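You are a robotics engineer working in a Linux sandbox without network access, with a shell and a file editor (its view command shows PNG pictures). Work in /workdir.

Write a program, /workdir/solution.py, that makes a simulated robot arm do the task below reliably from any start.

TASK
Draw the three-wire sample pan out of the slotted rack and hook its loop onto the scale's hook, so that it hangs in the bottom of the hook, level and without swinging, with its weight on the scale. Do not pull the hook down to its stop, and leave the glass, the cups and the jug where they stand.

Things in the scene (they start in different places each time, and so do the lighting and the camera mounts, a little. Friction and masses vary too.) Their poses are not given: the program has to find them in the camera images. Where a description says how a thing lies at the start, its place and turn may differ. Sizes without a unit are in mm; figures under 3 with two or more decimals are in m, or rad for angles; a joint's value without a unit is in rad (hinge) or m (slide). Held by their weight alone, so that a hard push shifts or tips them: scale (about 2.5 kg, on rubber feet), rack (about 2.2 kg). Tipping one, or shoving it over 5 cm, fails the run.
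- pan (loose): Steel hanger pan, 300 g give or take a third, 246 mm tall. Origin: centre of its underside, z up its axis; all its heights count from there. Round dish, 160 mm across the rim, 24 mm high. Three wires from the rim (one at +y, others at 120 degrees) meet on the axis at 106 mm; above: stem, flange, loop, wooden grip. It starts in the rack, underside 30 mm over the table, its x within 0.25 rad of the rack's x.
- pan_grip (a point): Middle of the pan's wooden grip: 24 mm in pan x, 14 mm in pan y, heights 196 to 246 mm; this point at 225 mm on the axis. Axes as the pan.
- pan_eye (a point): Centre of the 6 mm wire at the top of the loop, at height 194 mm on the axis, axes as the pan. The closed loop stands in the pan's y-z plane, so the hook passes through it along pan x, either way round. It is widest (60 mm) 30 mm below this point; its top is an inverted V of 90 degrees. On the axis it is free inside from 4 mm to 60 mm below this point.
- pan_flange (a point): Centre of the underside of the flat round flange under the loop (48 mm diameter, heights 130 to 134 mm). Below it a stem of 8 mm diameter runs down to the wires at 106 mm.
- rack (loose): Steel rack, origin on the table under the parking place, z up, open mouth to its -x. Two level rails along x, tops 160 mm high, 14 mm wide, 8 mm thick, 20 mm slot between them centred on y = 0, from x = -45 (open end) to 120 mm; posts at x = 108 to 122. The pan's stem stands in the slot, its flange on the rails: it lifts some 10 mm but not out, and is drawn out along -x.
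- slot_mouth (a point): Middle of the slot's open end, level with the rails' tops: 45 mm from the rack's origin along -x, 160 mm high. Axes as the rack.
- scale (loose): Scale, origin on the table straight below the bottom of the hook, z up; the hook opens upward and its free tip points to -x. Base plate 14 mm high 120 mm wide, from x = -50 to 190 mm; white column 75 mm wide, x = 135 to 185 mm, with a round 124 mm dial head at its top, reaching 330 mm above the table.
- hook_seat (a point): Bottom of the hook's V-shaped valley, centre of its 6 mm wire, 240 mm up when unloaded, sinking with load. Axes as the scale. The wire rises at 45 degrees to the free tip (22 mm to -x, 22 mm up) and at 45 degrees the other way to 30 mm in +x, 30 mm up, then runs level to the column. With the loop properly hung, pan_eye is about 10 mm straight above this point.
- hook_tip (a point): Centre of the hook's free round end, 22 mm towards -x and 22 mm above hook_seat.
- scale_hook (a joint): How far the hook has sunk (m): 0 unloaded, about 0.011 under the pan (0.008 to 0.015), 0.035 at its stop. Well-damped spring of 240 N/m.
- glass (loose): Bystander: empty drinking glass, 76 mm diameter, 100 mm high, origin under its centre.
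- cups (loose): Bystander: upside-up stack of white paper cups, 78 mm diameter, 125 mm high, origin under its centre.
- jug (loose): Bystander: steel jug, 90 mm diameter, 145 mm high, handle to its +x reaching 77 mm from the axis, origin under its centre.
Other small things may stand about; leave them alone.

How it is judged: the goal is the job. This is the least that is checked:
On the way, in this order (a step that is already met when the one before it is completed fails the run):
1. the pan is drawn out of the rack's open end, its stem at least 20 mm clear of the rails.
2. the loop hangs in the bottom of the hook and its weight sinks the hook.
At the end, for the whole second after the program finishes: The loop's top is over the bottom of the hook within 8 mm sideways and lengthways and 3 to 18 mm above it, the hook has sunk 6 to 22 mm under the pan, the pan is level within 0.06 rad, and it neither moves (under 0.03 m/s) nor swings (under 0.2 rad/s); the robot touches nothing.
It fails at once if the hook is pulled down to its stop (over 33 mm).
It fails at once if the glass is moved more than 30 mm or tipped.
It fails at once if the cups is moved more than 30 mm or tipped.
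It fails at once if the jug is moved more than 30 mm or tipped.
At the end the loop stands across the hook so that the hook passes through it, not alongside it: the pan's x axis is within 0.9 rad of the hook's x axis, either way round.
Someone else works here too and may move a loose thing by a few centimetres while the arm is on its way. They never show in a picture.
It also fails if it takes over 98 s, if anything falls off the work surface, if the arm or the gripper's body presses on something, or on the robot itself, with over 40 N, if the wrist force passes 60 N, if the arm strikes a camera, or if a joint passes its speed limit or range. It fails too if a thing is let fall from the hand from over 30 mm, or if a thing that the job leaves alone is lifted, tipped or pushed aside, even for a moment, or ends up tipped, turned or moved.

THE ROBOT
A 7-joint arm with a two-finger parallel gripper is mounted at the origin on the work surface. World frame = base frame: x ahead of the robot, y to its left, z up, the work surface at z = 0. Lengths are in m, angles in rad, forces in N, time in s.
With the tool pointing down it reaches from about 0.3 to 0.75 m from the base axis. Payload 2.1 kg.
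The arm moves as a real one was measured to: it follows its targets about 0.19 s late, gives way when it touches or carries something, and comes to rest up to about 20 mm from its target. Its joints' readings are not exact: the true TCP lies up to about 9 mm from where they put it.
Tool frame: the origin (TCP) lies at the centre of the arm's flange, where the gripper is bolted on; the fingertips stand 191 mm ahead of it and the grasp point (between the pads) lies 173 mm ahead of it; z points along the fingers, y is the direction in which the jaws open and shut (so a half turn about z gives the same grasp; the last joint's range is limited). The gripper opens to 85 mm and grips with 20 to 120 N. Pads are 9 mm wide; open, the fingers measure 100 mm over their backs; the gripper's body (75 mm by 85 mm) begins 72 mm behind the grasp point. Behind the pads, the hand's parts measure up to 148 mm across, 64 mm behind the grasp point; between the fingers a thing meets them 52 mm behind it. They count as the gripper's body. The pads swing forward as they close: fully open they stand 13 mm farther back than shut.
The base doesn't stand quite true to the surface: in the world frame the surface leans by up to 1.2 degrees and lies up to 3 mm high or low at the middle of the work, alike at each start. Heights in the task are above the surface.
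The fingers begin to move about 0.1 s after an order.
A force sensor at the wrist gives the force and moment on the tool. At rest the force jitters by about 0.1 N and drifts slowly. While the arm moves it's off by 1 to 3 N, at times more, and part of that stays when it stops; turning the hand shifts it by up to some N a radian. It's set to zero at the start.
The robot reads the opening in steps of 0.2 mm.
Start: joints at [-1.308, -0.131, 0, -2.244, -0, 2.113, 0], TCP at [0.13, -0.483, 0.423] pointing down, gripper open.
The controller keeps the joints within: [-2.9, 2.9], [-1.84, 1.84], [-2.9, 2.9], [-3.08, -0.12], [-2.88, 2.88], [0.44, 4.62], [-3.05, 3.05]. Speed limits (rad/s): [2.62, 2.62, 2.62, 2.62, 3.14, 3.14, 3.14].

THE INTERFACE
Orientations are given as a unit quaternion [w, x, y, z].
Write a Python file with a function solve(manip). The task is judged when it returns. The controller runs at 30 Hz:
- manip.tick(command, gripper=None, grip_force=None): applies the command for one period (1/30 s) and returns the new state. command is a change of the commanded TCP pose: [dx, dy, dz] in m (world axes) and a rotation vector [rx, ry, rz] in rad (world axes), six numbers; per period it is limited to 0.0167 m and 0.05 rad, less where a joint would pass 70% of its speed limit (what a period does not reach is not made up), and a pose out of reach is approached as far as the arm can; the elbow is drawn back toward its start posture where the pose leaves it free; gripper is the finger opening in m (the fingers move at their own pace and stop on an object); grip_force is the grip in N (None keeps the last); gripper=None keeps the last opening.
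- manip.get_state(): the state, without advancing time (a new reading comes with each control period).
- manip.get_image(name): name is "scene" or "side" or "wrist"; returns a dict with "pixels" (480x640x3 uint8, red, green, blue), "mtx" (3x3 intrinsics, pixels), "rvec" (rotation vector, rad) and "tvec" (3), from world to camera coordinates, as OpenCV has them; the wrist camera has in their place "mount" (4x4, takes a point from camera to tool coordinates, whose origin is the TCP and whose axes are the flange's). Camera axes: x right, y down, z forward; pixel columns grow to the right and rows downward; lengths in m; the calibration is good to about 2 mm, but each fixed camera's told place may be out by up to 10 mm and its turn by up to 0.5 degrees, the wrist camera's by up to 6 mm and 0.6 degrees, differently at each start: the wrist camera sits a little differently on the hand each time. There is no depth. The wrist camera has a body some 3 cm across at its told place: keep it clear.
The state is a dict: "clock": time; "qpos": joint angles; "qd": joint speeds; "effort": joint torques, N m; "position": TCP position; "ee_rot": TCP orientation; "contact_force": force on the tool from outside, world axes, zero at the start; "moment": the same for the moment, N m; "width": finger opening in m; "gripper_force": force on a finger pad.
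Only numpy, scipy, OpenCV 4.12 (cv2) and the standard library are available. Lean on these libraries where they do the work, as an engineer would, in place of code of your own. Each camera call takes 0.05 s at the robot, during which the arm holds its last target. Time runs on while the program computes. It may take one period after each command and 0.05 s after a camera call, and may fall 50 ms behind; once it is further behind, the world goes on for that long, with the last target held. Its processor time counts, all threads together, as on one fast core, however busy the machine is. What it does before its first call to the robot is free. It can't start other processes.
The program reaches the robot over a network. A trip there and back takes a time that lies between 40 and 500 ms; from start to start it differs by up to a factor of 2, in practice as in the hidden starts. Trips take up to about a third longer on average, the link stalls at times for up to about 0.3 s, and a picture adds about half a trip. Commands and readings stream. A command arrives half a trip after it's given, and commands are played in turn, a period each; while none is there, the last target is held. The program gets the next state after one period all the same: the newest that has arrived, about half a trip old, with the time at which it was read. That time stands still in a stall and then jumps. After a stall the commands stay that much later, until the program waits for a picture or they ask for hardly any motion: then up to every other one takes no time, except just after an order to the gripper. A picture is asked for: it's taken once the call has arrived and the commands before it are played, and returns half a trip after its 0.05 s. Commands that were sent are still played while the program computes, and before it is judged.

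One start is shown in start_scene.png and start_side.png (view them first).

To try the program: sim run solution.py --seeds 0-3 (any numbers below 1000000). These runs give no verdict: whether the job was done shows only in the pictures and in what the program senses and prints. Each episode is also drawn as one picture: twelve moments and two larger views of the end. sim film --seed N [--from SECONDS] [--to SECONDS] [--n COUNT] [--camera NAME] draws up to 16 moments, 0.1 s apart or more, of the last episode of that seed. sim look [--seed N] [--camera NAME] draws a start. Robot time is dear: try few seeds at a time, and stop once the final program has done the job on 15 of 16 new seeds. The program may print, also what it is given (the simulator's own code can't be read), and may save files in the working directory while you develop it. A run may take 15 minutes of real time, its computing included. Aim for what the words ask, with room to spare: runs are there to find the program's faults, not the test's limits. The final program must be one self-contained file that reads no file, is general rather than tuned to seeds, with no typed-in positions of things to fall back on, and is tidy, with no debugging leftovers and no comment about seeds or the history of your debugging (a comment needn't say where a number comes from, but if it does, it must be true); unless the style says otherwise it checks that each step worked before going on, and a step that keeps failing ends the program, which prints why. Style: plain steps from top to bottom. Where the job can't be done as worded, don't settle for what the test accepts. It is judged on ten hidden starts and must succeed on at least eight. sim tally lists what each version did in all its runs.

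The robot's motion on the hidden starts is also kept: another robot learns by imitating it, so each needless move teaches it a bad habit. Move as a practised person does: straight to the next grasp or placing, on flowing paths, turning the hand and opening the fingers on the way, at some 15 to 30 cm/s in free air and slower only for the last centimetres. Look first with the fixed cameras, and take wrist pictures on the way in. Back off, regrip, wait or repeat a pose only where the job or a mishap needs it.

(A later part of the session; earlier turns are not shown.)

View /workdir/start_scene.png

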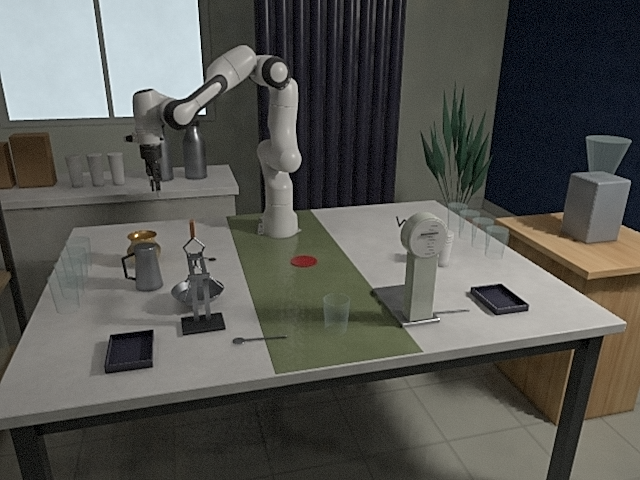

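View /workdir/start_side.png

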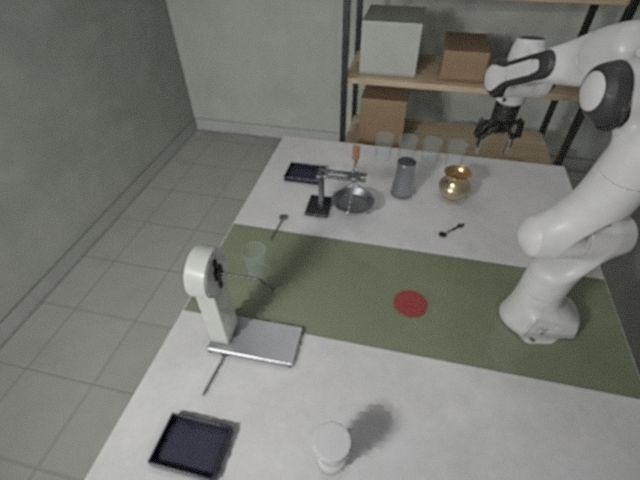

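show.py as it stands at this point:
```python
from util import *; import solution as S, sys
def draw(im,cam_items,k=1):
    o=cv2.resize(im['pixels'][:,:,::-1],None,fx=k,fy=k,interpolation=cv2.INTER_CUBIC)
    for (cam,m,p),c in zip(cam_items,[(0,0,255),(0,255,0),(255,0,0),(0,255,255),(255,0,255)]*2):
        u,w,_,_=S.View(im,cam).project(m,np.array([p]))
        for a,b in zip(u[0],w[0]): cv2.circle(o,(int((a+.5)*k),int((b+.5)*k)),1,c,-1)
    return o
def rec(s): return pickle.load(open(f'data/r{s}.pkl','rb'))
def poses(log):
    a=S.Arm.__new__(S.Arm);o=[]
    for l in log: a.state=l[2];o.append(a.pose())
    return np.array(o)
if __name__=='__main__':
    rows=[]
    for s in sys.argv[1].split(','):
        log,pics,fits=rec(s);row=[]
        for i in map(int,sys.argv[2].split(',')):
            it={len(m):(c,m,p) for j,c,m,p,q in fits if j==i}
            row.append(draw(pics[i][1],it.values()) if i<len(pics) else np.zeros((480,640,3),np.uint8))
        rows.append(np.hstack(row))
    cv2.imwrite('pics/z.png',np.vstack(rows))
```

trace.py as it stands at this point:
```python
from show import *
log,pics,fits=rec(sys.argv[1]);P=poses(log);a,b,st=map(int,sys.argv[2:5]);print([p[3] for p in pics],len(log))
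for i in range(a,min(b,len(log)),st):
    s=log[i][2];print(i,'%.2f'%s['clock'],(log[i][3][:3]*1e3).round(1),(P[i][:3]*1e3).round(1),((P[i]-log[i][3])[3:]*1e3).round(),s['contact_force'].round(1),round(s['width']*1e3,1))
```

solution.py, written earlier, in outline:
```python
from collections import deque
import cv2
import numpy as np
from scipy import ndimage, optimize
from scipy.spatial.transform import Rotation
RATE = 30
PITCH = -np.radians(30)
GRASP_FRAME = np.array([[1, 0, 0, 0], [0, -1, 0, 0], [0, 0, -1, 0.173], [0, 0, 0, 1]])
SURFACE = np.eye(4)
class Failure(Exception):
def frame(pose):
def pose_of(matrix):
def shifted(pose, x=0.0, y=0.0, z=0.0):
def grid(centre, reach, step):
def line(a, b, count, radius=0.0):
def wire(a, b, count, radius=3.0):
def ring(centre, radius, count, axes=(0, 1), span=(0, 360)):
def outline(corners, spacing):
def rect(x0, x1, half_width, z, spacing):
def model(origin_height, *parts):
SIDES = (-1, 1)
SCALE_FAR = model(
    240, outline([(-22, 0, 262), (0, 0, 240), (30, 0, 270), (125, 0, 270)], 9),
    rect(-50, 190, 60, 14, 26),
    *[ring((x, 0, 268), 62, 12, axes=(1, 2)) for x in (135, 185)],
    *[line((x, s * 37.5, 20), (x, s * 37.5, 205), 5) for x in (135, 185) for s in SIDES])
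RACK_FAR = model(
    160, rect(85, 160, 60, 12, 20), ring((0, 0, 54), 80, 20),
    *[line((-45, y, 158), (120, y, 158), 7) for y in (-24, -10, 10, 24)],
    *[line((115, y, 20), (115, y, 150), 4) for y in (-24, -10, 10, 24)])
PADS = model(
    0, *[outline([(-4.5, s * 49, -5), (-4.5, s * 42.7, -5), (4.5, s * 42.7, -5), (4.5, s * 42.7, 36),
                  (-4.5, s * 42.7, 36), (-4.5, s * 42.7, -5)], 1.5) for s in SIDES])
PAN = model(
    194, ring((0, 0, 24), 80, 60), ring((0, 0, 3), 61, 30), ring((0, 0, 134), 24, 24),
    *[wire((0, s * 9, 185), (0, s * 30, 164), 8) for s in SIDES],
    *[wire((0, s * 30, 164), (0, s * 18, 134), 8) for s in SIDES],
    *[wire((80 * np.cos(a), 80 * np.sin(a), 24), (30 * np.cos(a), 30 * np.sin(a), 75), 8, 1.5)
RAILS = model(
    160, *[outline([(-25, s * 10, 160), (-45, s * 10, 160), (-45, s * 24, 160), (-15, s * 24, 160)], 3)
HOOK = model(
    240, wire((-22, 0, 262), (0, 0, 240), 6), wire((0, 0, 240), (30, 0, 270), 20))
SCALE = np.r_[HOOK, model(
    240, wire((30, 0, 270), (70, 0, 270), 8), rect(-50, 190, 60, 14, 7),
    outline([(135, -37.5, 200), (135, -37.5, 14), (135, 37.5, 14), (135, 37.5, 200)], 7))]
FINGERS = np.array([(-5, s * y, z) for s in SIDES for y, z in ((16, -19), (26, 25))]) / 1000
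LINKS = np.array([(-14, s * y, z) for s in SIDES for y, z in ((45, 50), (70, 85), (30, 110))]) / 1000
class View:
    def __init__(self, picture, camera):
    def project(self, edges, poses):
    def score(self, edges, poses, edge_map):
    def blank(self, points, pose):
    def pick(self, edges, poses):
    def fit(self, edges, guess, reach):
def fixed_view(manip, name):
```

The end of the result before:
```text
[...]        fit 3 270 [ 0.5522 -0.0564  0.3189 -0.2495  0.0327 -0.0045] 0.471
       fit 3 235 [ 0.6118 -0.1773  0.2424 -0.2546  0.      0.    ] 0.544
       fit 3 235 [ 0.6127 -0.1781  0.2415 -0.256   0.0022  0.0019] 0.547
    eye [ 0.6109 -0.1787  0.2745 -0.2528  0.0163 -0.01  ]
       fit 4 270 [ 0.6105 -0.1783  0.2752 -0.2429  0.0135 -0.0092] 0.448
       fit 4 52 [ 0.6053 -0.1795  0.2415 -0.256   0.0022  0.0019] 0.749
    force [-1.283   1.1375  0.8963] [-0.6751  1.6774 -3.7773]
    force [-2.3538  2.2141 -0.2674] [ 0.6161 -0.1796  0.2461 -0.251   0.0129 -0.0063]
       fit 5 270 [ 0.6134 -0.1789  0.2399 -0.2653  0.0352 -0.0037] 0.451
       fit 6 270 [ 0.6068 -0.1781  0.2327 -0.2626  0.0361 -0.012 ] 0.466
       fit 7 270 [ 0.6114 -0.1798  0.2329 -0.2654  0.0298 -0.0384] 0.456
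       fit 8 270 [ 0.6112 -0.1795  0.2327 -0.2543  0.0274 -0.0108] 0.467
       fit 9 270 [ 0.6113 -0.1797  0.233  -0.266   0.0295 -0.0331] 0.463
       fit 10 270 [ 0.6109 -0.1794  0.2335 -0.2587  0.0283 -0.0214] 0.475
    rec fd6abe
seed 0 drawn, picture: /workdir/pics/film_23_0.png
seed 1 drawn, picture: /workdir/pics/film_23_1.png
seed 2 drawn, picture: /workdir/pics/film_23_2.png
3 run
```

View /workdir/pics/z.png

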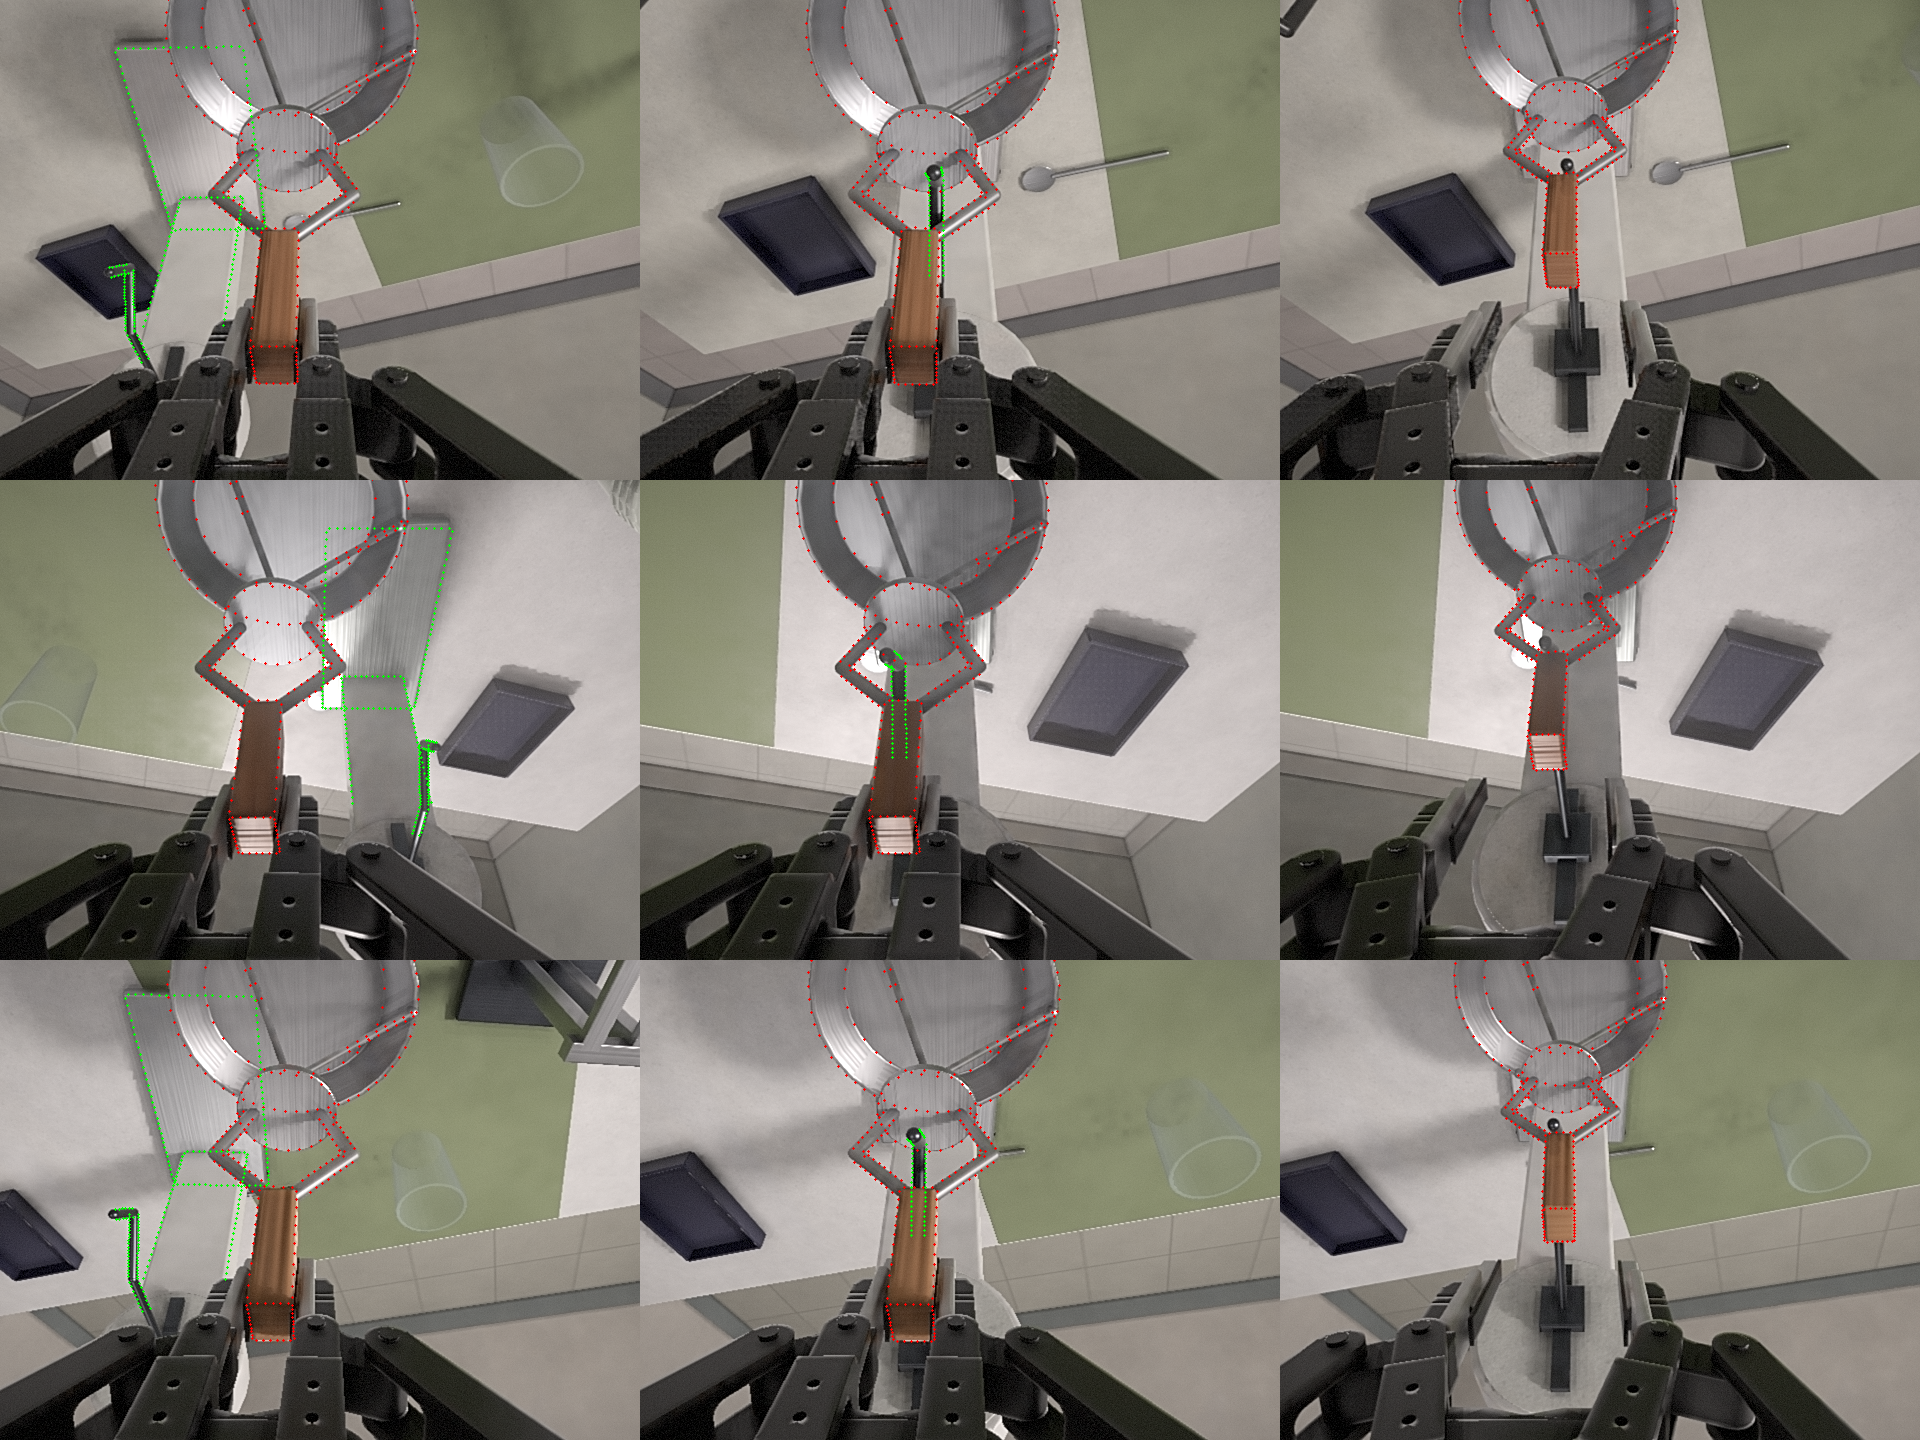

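```bash
cd /workdir; python3 - <<'E'
from show import *
rows=[]
for s in (0,1,2):
    log,pics,fits=rec(s)
    print([round(p[2]['clock'],2) for p in pics])
    it={len(m):(c,m,p) for j,c,m,p,q in fits if j==3}
    o=draw(pics[3][1],it.values(),3)
    rows.append(o[:1170,720:1440] if s==1 else o[:1170,280:1000])
cv2.imwrite('pics/z.png',np.hstack(rows))
E
python3 trace.py 1 190 560 6
```

View /workdir/pics/z.png

```text
[0.33, 0.78, 6.39, 14.38, 18.58, 21.84, 24.42, 24.99, 25.52, 26.02, 26.6]
[0.4, 0.95, 5.93, 13.53, 17.88, 21.23, 23.52, 24.19, 24.85, 25.52, 26.15]
[0.3, 0.72, 6.13, 13.36, 17.46, 20.82, 23.09, 23.57, 24.05, 24.59, 25.06]
[0, 0, 102, 301, 395, 476, 527, 527, 527, 527, 527] 527
190 9.23 [ 697.3 -207.8  259.4] [ 697.4 -207.7  259.3] [ 0.  0. -0.] [-0.9  5.5  2.1] 12.4
196 9.43 [ 697.3 -207.8  260. ] [ 697.4 -207.7  259.3] [ 1.  0. -1.] [-0.9  5.6  2.1] 12.4
202 9.63 [ 694.6 -207.7  262.1] [ 697.4 -207.8  259.3] [ 1.  0. -1.] [-0.8  5.7  2. ] 12.4
208 9.84 [ 683.8 -207.   263.3] [ 697.4 -208.   259.5] [ 1.  0. -2.] [-0.7  5.4  0.1] 12.4
214 10.03 [ 668.2 -206.1  263.4] [ 697.5 -208.   259.5] [ 1.  0. -2.] [-0.7  5.4 -0.3] 12.4
220 10.21 [ 652.1 -205.1  263.5] [ 697.2 -208.7  259.5] [ 0.  0. -3.] [-0.5  5.4  0. ] 12.4
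226 10.42 [ 632.6 -203.9  265.5] [ 695.9 -210.6  259.4] [-2.  1. -4.] [ 0.2  5.2 -0.4] 12.4
232 10.59 [ 608.8 -197.   272.2] [ 687.4 -211.3  259.5] [-12.   5.  -6.] [ 0.8  4.9 -0.8] 12.4
238 10.83 [ 592.2 -168.7  284.1] [ 668.4 -209.3  259.8] [-63.  10.   1.] [-0.9  5.9 -0.7] 12.4
244 11.02 [ 582.8 -124.8  298.9] [ 650.4 -206.4  260.3] [-123.   14.    7.] [-0.5  4.6 -1.7] 12.4
250 11.22 [574.1 -79.4 314. ] [ 625.7 -199.8  266.3] [-172.   16.    8.] [-0.5  5.4 -2.1] 12.4
256 11.43 [566.1 -33.7 328.5] [ 607.1 -178.5  281.3] [-194.    2.   -0.] [-1.   3.5 -3.1] 12.4
262 11.61 [562.   13.1 338.7] [ 597.7 -135.1  297.3] [-189.   -9.   -3.] [-2.   4.9 -2.1] 12.4
268 11.82 [562.2  61.1 344.4] [586.8 -81.3 315.4] [-163.  -14.   -9.] [-0.4  6.2 -1.2] 12.4
274 12.03 [563.1 109.3 349.5] [576.4 -37.3 329.9] [-148.  -17.  -16.] [ 0.3  4.5 -1.4] 12.4
280 12.23 [563.8 154.1 354.2] [568.3  10.7 340.5] [-137.  -18.  -16.] [-1.7  6.4 -1.1] 12.4
286 12.40 [564.3 178.  356.7] [564.1  51.7 344.1] [-119.  -17.  -12.] [-0.7  4.7 -0.2] 12.4
292 12.57 [564.3 181.3 357. ] [558.7  94.6 344.3] [-79. -14.  -4.] [-0.8  5.7 -1.3] 12.4
298 12.82 [564.3 181.3 357. ] [550.8 151.4 352.2] [-25. -14.   7.] [-1.7  6.4 -1. ] 12.4
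304 14.14 [564.3 181.9 356.8] [553.8 180.3 356.1] [-12.   2.  11.] [-1.6  5.9 -1.8] 12.4
310 14.33 [564.4 190.9 353.8] [553.8 180.3 356.1] [-10.   2.  11.] [-1.4  5.7 -1.9] 12.4
316 14.57 [564.7 214.5 345.9] [553.9 180.3 356.2] [-6.  2. 10.] [-1.5  6.1 -1.9] 12.4
322 14.78 [565.  242.8 336.4] [554.6 182.  355.9] [1. 3. 6.] [-1.   5.3 -1.9] 12.4
328 14.97 [566.  269.1 327.7] [554.4 192.2 352.5] [ 6. 10.  2.] [-1.6  4.6 -1.1] 12.4
334 15.15 [571.3 283.9 323.3] [553.4 212.5 344.9] [ 9. 23. -3.] [-1.5  4.6 -1.9] 12.4
340 15.36 [580.2 288.4 322.7] [553.8 242.4 335. ] [ 9. 28. -7.] [-0.9  5.4 -1.8] 12.4
346 15.53 [589.8 291.4 322.7] [556.3 263.2 327.9] [  8.  27. -10.] [-1.8  6.7 -1.9] 12.4
352 15.77 [599.3 294.4 322.7] [564.6 279.6 323.1] [ 6. 23. -7.] [-1.4  6.8 -3. ] 12.4
358 15.97 [608.1 297.1 321.7] [575.3 284.3 323.3] [ 5. 16. -5.] [-1.5  5.5 -1.6] 12.4
364 16.12 [615.  299.3 318.1] [583.6 285.6 324.2] [ 4. 10. -4.] [-1.9  5.4 -2.3] 12.4
370 16.38 [620.8 301.1 312.9] [597.5 289.1 324.7] [ 2.  1. -1.] [-1.5  5.7 -1.3] 12.4
376 16.57 [625.5 302.6 308.5] [606.6 291.9 323.7] [ 1. -5.  2.] [-1.9  5.8 -1.9] 12.4
382 16.77 [627.3 303.2 306.8] [613.6 295.2 319.9] [-1. -8.  3.] [-1.4  5.6 -1.5] 12.4
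388 16.97 [627.4 303.2 306.7] [618.9 298.4 313.9] [-1. -9.  4.] [-1.6  5.3 -0.8] 12.4
394 17.16 [627.4 303.2 306.7] [623.2 301.2 308.6] [-2. -8.  5.] [-1.2  6.3 -1.6] 12.4
400 18.12 [627.4 303.2 306.3] [627.2 306.2 307.5] [ -1. -10.   5.] [-1.3  5.8 -1.7] 12.4
406 18.29 [627.4 303.2 303.3] [627.2 306.2 307.5] [ -1. -10.   5.] [-1.5  5.8 -1.8] 12.4
412 18.52 [627.4 303.2 297.7] [627.4 305.9 307.4] [ -1. -10.   4.] [-1.6  5.9 -1.5] 12.4
418 18.73 [627.4 303.2 291.7] [627.7 305.2 306.7] [-2. -9.  3.] [-1.4  5.5 -1.5] 12.4
424 18.91 [627.4 303.2 285.7] [628.  304.4 303.9] [-2. -5.  2.] [-1.3  5.5 -1.6] 12.4
430 19.12 [627.4 303.2 279.8] [628.1 303.7 299.3] [-2.  2. -0.] [-2.3  5.5 -0.8] 12.4
436 19.27 [627.4 303.2 275.2] [628.1 303.5 296.5] [-2.  5. -1.] [-2.2  5.4 -0.1] 12.4
442 19.51 [627.4 303.2 273.7] [628.3 303.7 292.1] [-1.  9. -3.] [-3.6  5.4  1.2] 12.4
448 19.71 [627.4 303.2 273.7] [628.6 303.8 288.2] [-1. 11. -3.] [-5.   4.7  2.2] 12.4
454 19.93 [627.4 303.2 273.7] [628.5 304.  285. ] [-0.  9. -3.] [-4.9  4.8  2.1] 12.4
460 20.09 [627.4 303.2 273.7] [628.4 304.  284.1] [ 0.  6. -3.] [-5.2  5.   2.6] 12.4
466 20.31 [627.4 303.2 273.7] [628.3 304.  282.9] [ 1.  3. -2.] [-5.5  4.8  2.8] 12.4
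472 20.52 [627.4 303.2 273.7] [628.2 304.  281.6] [ 1. -1. -1.] [-5.5  4.9  3.5] 12.4
478 21.30 [627.4 303.2 273.7] [627.8 303.9 278.2] [  1. -10.   1.] [-5.3  4.9  4.1] 12.4
484 21.48 [627.4 303.2 273.7] [627.8 303.9 278.2] [  1. -10.   1.] [-5.2  5.1  4.1] 12.4
490 21.74 [627.4 303.2 273.7] [627.9 303.8 278.2] [  1. -11.   2.] [-1.9  5.7  2. ] 15.9
496 21.94 [627.4 303.2 273.7] [630.6 302.7 276.6] [ -2. -16.   3.] [-1.4  5.6  1.6] 44.4
502 22.15 [626.4 302.9 275.5] [631.2 302.4 275.2] [ -3. -16.   3.] [-1.4  5.9  1.7] 45.0
508 22.32 [619.6 300.7 288.7] [631.1 302.8 275.3] [ -2. -16.   2.] [-1.3  5.6  1.8] 45.0
514 22.53 [607.6 297.  311.7] [631.1 302.8 275.3] [ -1. -16.   2.] [-1.4  5.8  1.8] 45.0
520 22.74 [600.1 294.6 326.2] [630.7 303.6 275.3] [  0. -16.   1.] [-1.3  5.5  1.6] 45.0
526 22.90 [598.8 294.2 328.7] [630.3 305.3 279.9] [  2. -23.   2.] [-0.6  5.9  1.2] 45.0
```

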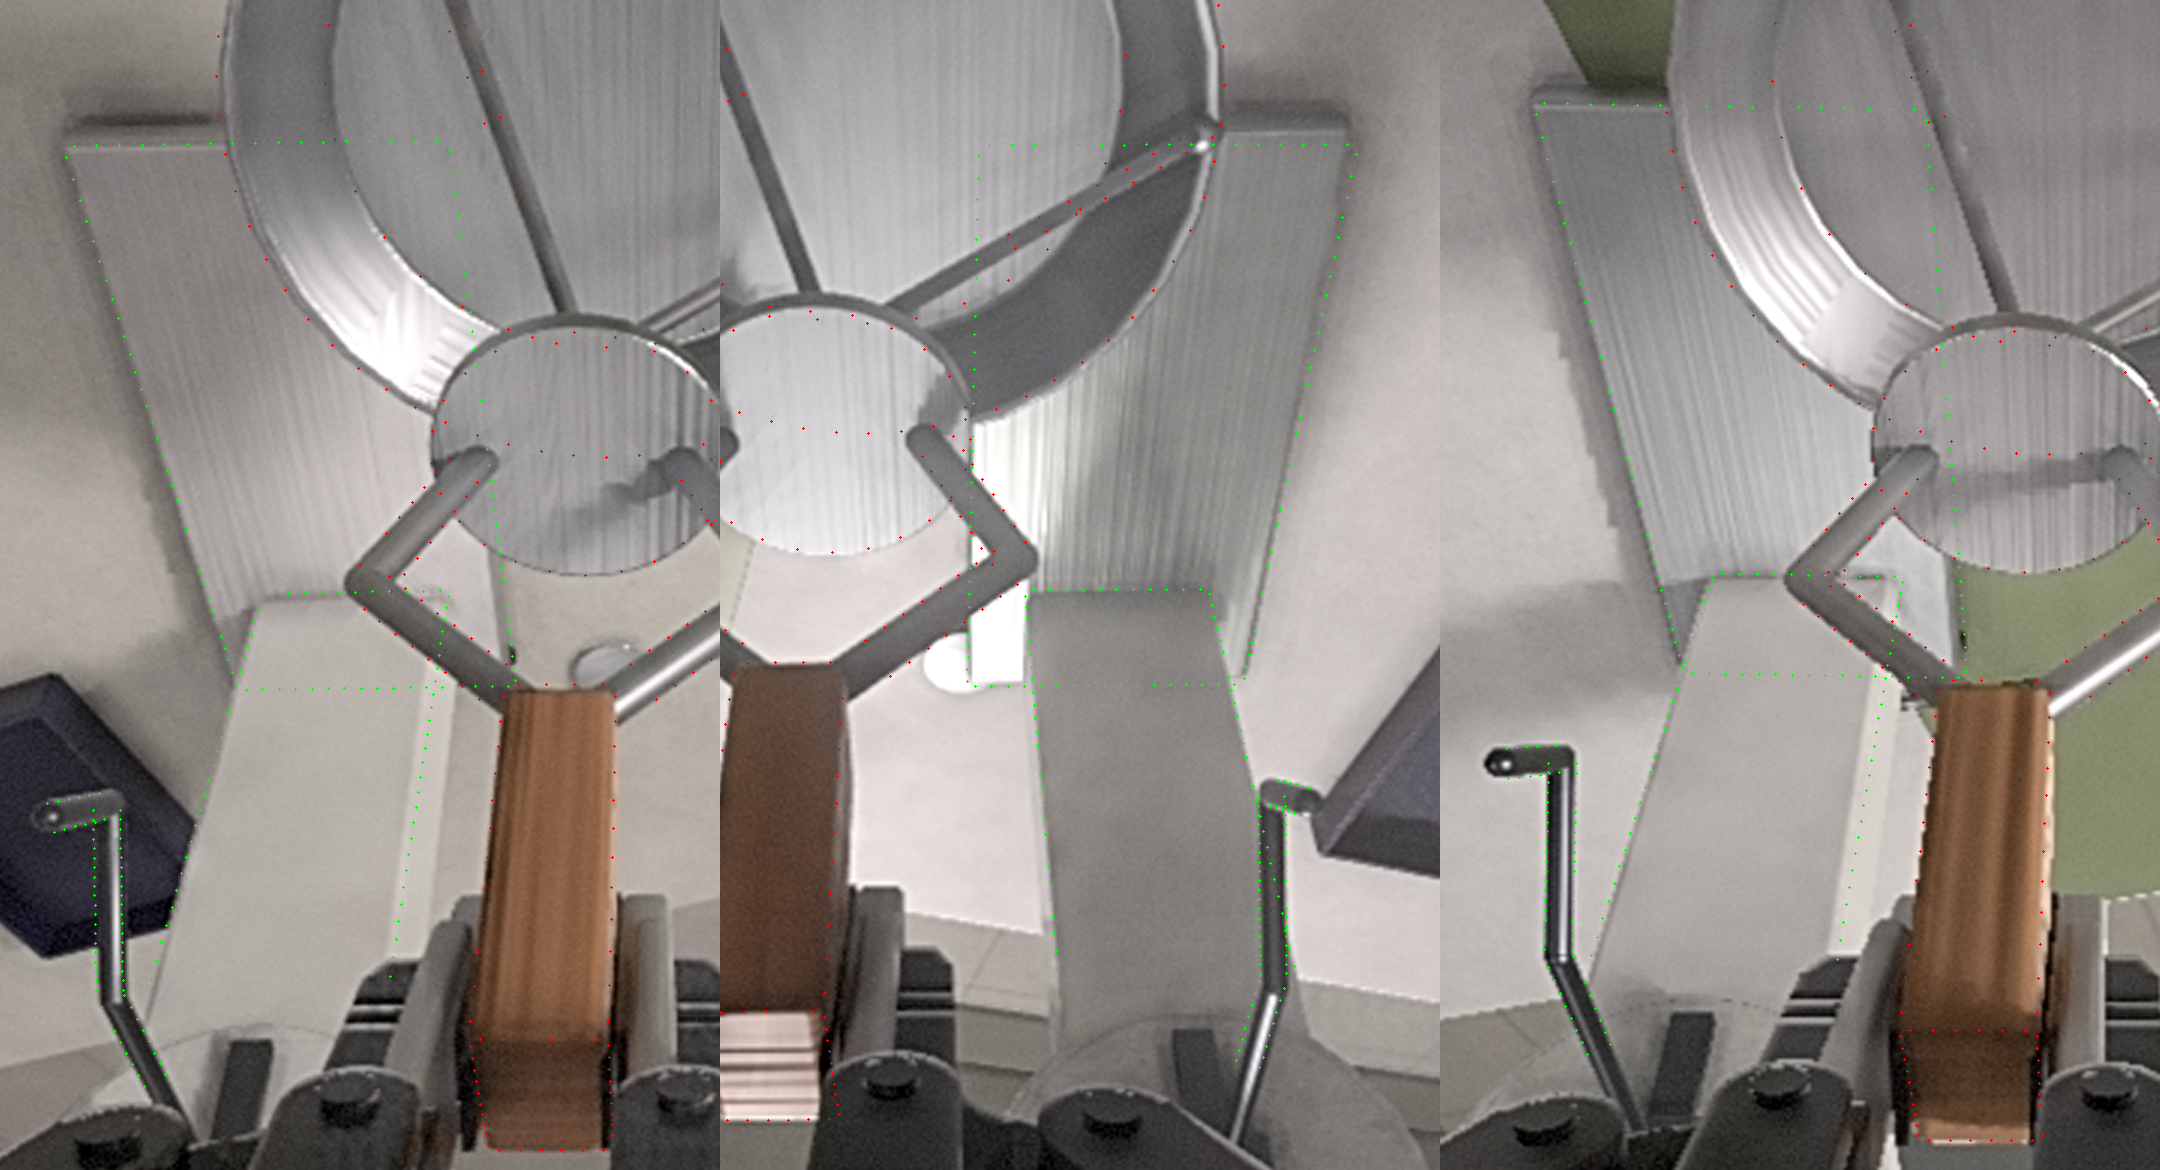

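```bash
cd /workdir; cat > bundle.py <<'E'
from show import *; from solution import *
from scipy.optimize import least_squares
kind=sys.argv[1]; seeds=sys.argv[2].split(',')
def pan(k):
    return model(194, ring((0,0,k['zr']),k['R'],70), ring((0,0,k['zf']),k['rf'],40), ring((0,0,134),k['fl'],30),
    *[wire((0,s*9*k['yw']/30,185),(0,s*k['yw'],164),10,k['r']) for s in SIDES],
    *[wire((0,s*k['yw'],164),(0,s*k['yl'],134),10,k['r']) for s in SIDES],
    *[wire((k['wr']*np.cos(a),k['wr']*np.sin(a),24),(30*np.cos(a),30*np.sin(a),k['wz']),8,k['w']) for a in np.radians([90,210])],
    *[line((k['gx'],s*k['gy'],196),(k['gx'],s*k['gy'],246),14) for s in SIDES],line((-12,-6,k['gz']),(-12,6,k['gz']),6),line((12,-6,246),(12,6,246),6),line((-12,-6,246),(-12,6,246),6))
def scale(k):
    return model(240,wire((-22,0,262),(0,0,240),12,k['r']),wire((0,0,240),(30,0,270),20,k['r']),wire((30,0,270),(70,0,270),10,k['r']),
      *[line((-50,s*k['py'],14),(190,s*k['py'],14),30) for s in SIDES],line((k['x0'],-60,14),(k['x0'],60,14),24),line((k['x1'],-60,14),(k['x1'],60,14),16),
      *[line((135,s*k['cy'],20),(135,s*k['cy'],200),25) for s in SIDES],line((135,-36,k['cz']),(135,36,k['cz']),16))
F,k0={'pan':(pan,dict(k1=0,zr=24,R=80,zf=3,rf=61,fl=24,yw=30,yl=18,r=3,wr=80,wz=75,w=1.5,gx=-12,gy=7,gz=196)),'scale':(scale,dict(k1=0,r=3,py=60,x0=-50,x1=190,cy=37.5,cz=14))}[kind]
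free=sys.argv[3].split(',')
V=[];P=[]
for s in seeds:
    log,pics,fits=rec(s)
    for i in ((2,3,7) if kind=='pan' else (3,)):
        f=[f for f in fits if f[0]==i and (abs(f[2][0,0]-.08)<.005 if kind=='pan' else f[2][0,0]<0)][-1]
        v=View(pics[i][1],f[1]);V.append(v);P.append(f[3])
        if kind=='scale':
            pp=[f for f in fits if f[0]==i and abs(f[2][0,0]-.08)<.005][-1][3];a=Arm.__new__(Arm);a.state=pics[i][2];hand=a.pose()
            v.blank(PAN[PAN[:,2]<-.1,:3],pp);v.blank(PAN[PAN[:,2]>-.1,:3],pp);v.blank(FINGERS,hand);v.blank(LINKS,hand)
def proj(v,m,p,k1):
    P_=v.mtx@np.linalg.inv(v.camera)[:3]@frame(p);x,y,z=P_[:,:3]@m[:,:3].T+P_[:,3:];dx,dy,dz=P_[:,:3]@m[:,3:6].T
    u,w=x/z,y/z;nu,nv=w*dz-dy,dx-u*dz;l=np.hypot(nu,nv);nu/=l;nv/=l;f=v.mtx[0,0];u=u+m[:,6]*f/z*nu;w=w+m[:,6]*f/z*nv
    a,b=u-v.mtx[0,2],w-v.mtx[1,2];g=1+k1*(a*a+b*b)/f**2
    return v.mtx[0,2]+a*g,v.mtx[1,2]+b*g,nu,nv
x=np.r_[[k0[n] for n in free],np.ravel(P)*1e3];nf=len(free)
def un(x): return {**k0,**dict(zip(free,x))},x[nf:].reshape(-1,6)/1e3
for rng in (5,4,3,3,2.5,2.5,2,2):
    k,Ps=un(x);m=F(k);C=[]
    for v,p in zip(V,Ps):
        u,w,nu,nv=proj(v,m,p,k['k1']);t=np.arange(-rng,rng+.01,.1)
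        e=np.stack([ndimage.map_coordinates(v.sharp[...,c],[w[:,None]+nv[:,None]*t,u[:,None]+nu[:,None]*t],order=3) for c in(0,1)],-1)
        r=e[...,0]*(nu*nu-nv*nv)[:,None]+e[...,1]*(2*nu*nv)[:,None];j=r.argmax(1);ok=(r.max(1)>.25)&(j>0)&(j<len(t)-1)
        C.append((u+nu*t[j],w+nv*t[j],ok))
    def res(x):
        k,Ps=un(x);m=F(k);o=[]
        for v,p,(a,b,ok) in zip(V,Ps,C):
            u,w,nu,nv=proj(v,m,p,k['k1']);o.append(((u-a)*nu+(w-b)*nv)[ok])
        return np.concatenate(o)
    r=least_squares(res,x,loss='cauchy',f_scale=.6,max_nfev=12,x_scale='jac');x=r.x
k,Ps=un(x);print({a:round(float(b),3) for a,b in k.items()},np.median(abs(r.fun)),len(r.fun));print(Ps)
E
python3 bundle.py pan 0,1,2 k1,zr,R,zf,rf,yw,yl,r,wr,wz,w,gy,gz & python3 bundle.py pan 0,1,2 zr,R,zf,rf,yw,yl,r,wr,wz,w,gy,gz > b2 & python3 bundle.py scale 0,1,2 k1,r,py,cy,cz >b3;wait; cat b2 b3
```

```text
{'k1': 0.001, 'zr': 19.835, 'R': 78.23, 'zf': 1.289, 'rf': 60.358, 'fl': 24.0, 'yw': 30.31, 'yl': 16.069, 'r': 2.761, 'wr': 79.674, 'wz': 77.118, 'w': -0.0, 'gx': -12.0, 'gy': 6.607, 'gz': 198.069} 0.327233821208842 1877
[[ 0.6069  0.1839  0.2288  0.3445 -0.0063 -0.0211]
 [ 0.5442 -0.1771  0.3189 -0.3413  0.0054 -0.0046]
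 [ 0.602  -0.3156  0.2381 -0.3307  0.005  -0.009 ]
 [ 0.692  -0.2071  0.2254 -0.1361 -0.0095 -0.017 ]
 [ 0.547   0.1783  0.3181  0.3182  0.0057  0.0025]
 [ 0.616   0.2993  0.2435  0.3186 -0.0042 -0.015 ]
 [ 0.5159  0.1833  0.2306 -0.3108 -0.0058 -0.0103]
 [ 0.5495 -0.0554  0.3212 -0.2473  0.0167 -0.0065]
 [ 0.6073 -0.1785  0.2367 -0.2599  0.0051 -0.0443]]
{'k1': 0.0, 'zr': 19.816, 'R': 78.247, 'zf': 1.259, 'rf': 60.363, 'fl': 24.0, 'yw': 30.311, 'yl': 16.067, 'r': 2.762, 'wr': 79.699, 'wz': 77.112, 'w': 0.0, 'gx': -12.0, 'gy': 6.606, 'gz': 198.064} 0.3187937527024776 1877
[[ 0.6069  0.1839  0.2288  0.3444 -0.006  -0.021 ]
 [ 0.5442 -0.1771  0.3189 -0.3415  0.0054 -0.0047]
 [ 0.602  -0.3156  0.2381 -0.3311  0.005  -0.0091]
 [ 0.6919 -0.2071  0.2255 -0.1369 -0.0096 -0.017 ]
 [ 0.5469  0.1783  0.3181  0.3181  0.0057  0.0025]
 [ 0.616   0.2993  0.2435  0.3187 -0.0042 -0.015 ]
 [ 0.516   0.1832  0.2305 -0.3115 -0.0051 -0.0106]
 [ 0.5496 -0.0554  0.3212 -0.2473  0.0168 -0.0066]
 [ 0.6073 -0.1785  0.2367 -0.2602  0.0051 -0.0442]]
{'k1': -0.016, 'r': 2.716, 'py': 57.497, 'x0': -50.0, 'x1': 190.0, 'cy': 36.578, 'cz': 17.554} 0.21910337447038664 452
[[ 0.6058 -0.3155  0.241  -0.3284  0.0119 -0.0145]
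 [ 0.6185  0.2977  0.2422  0.3124  0.0068 -0.0091]
 [ 0.6097 -0.176   0.2447 -0.2553 -0.0024 -0.0105]]
```

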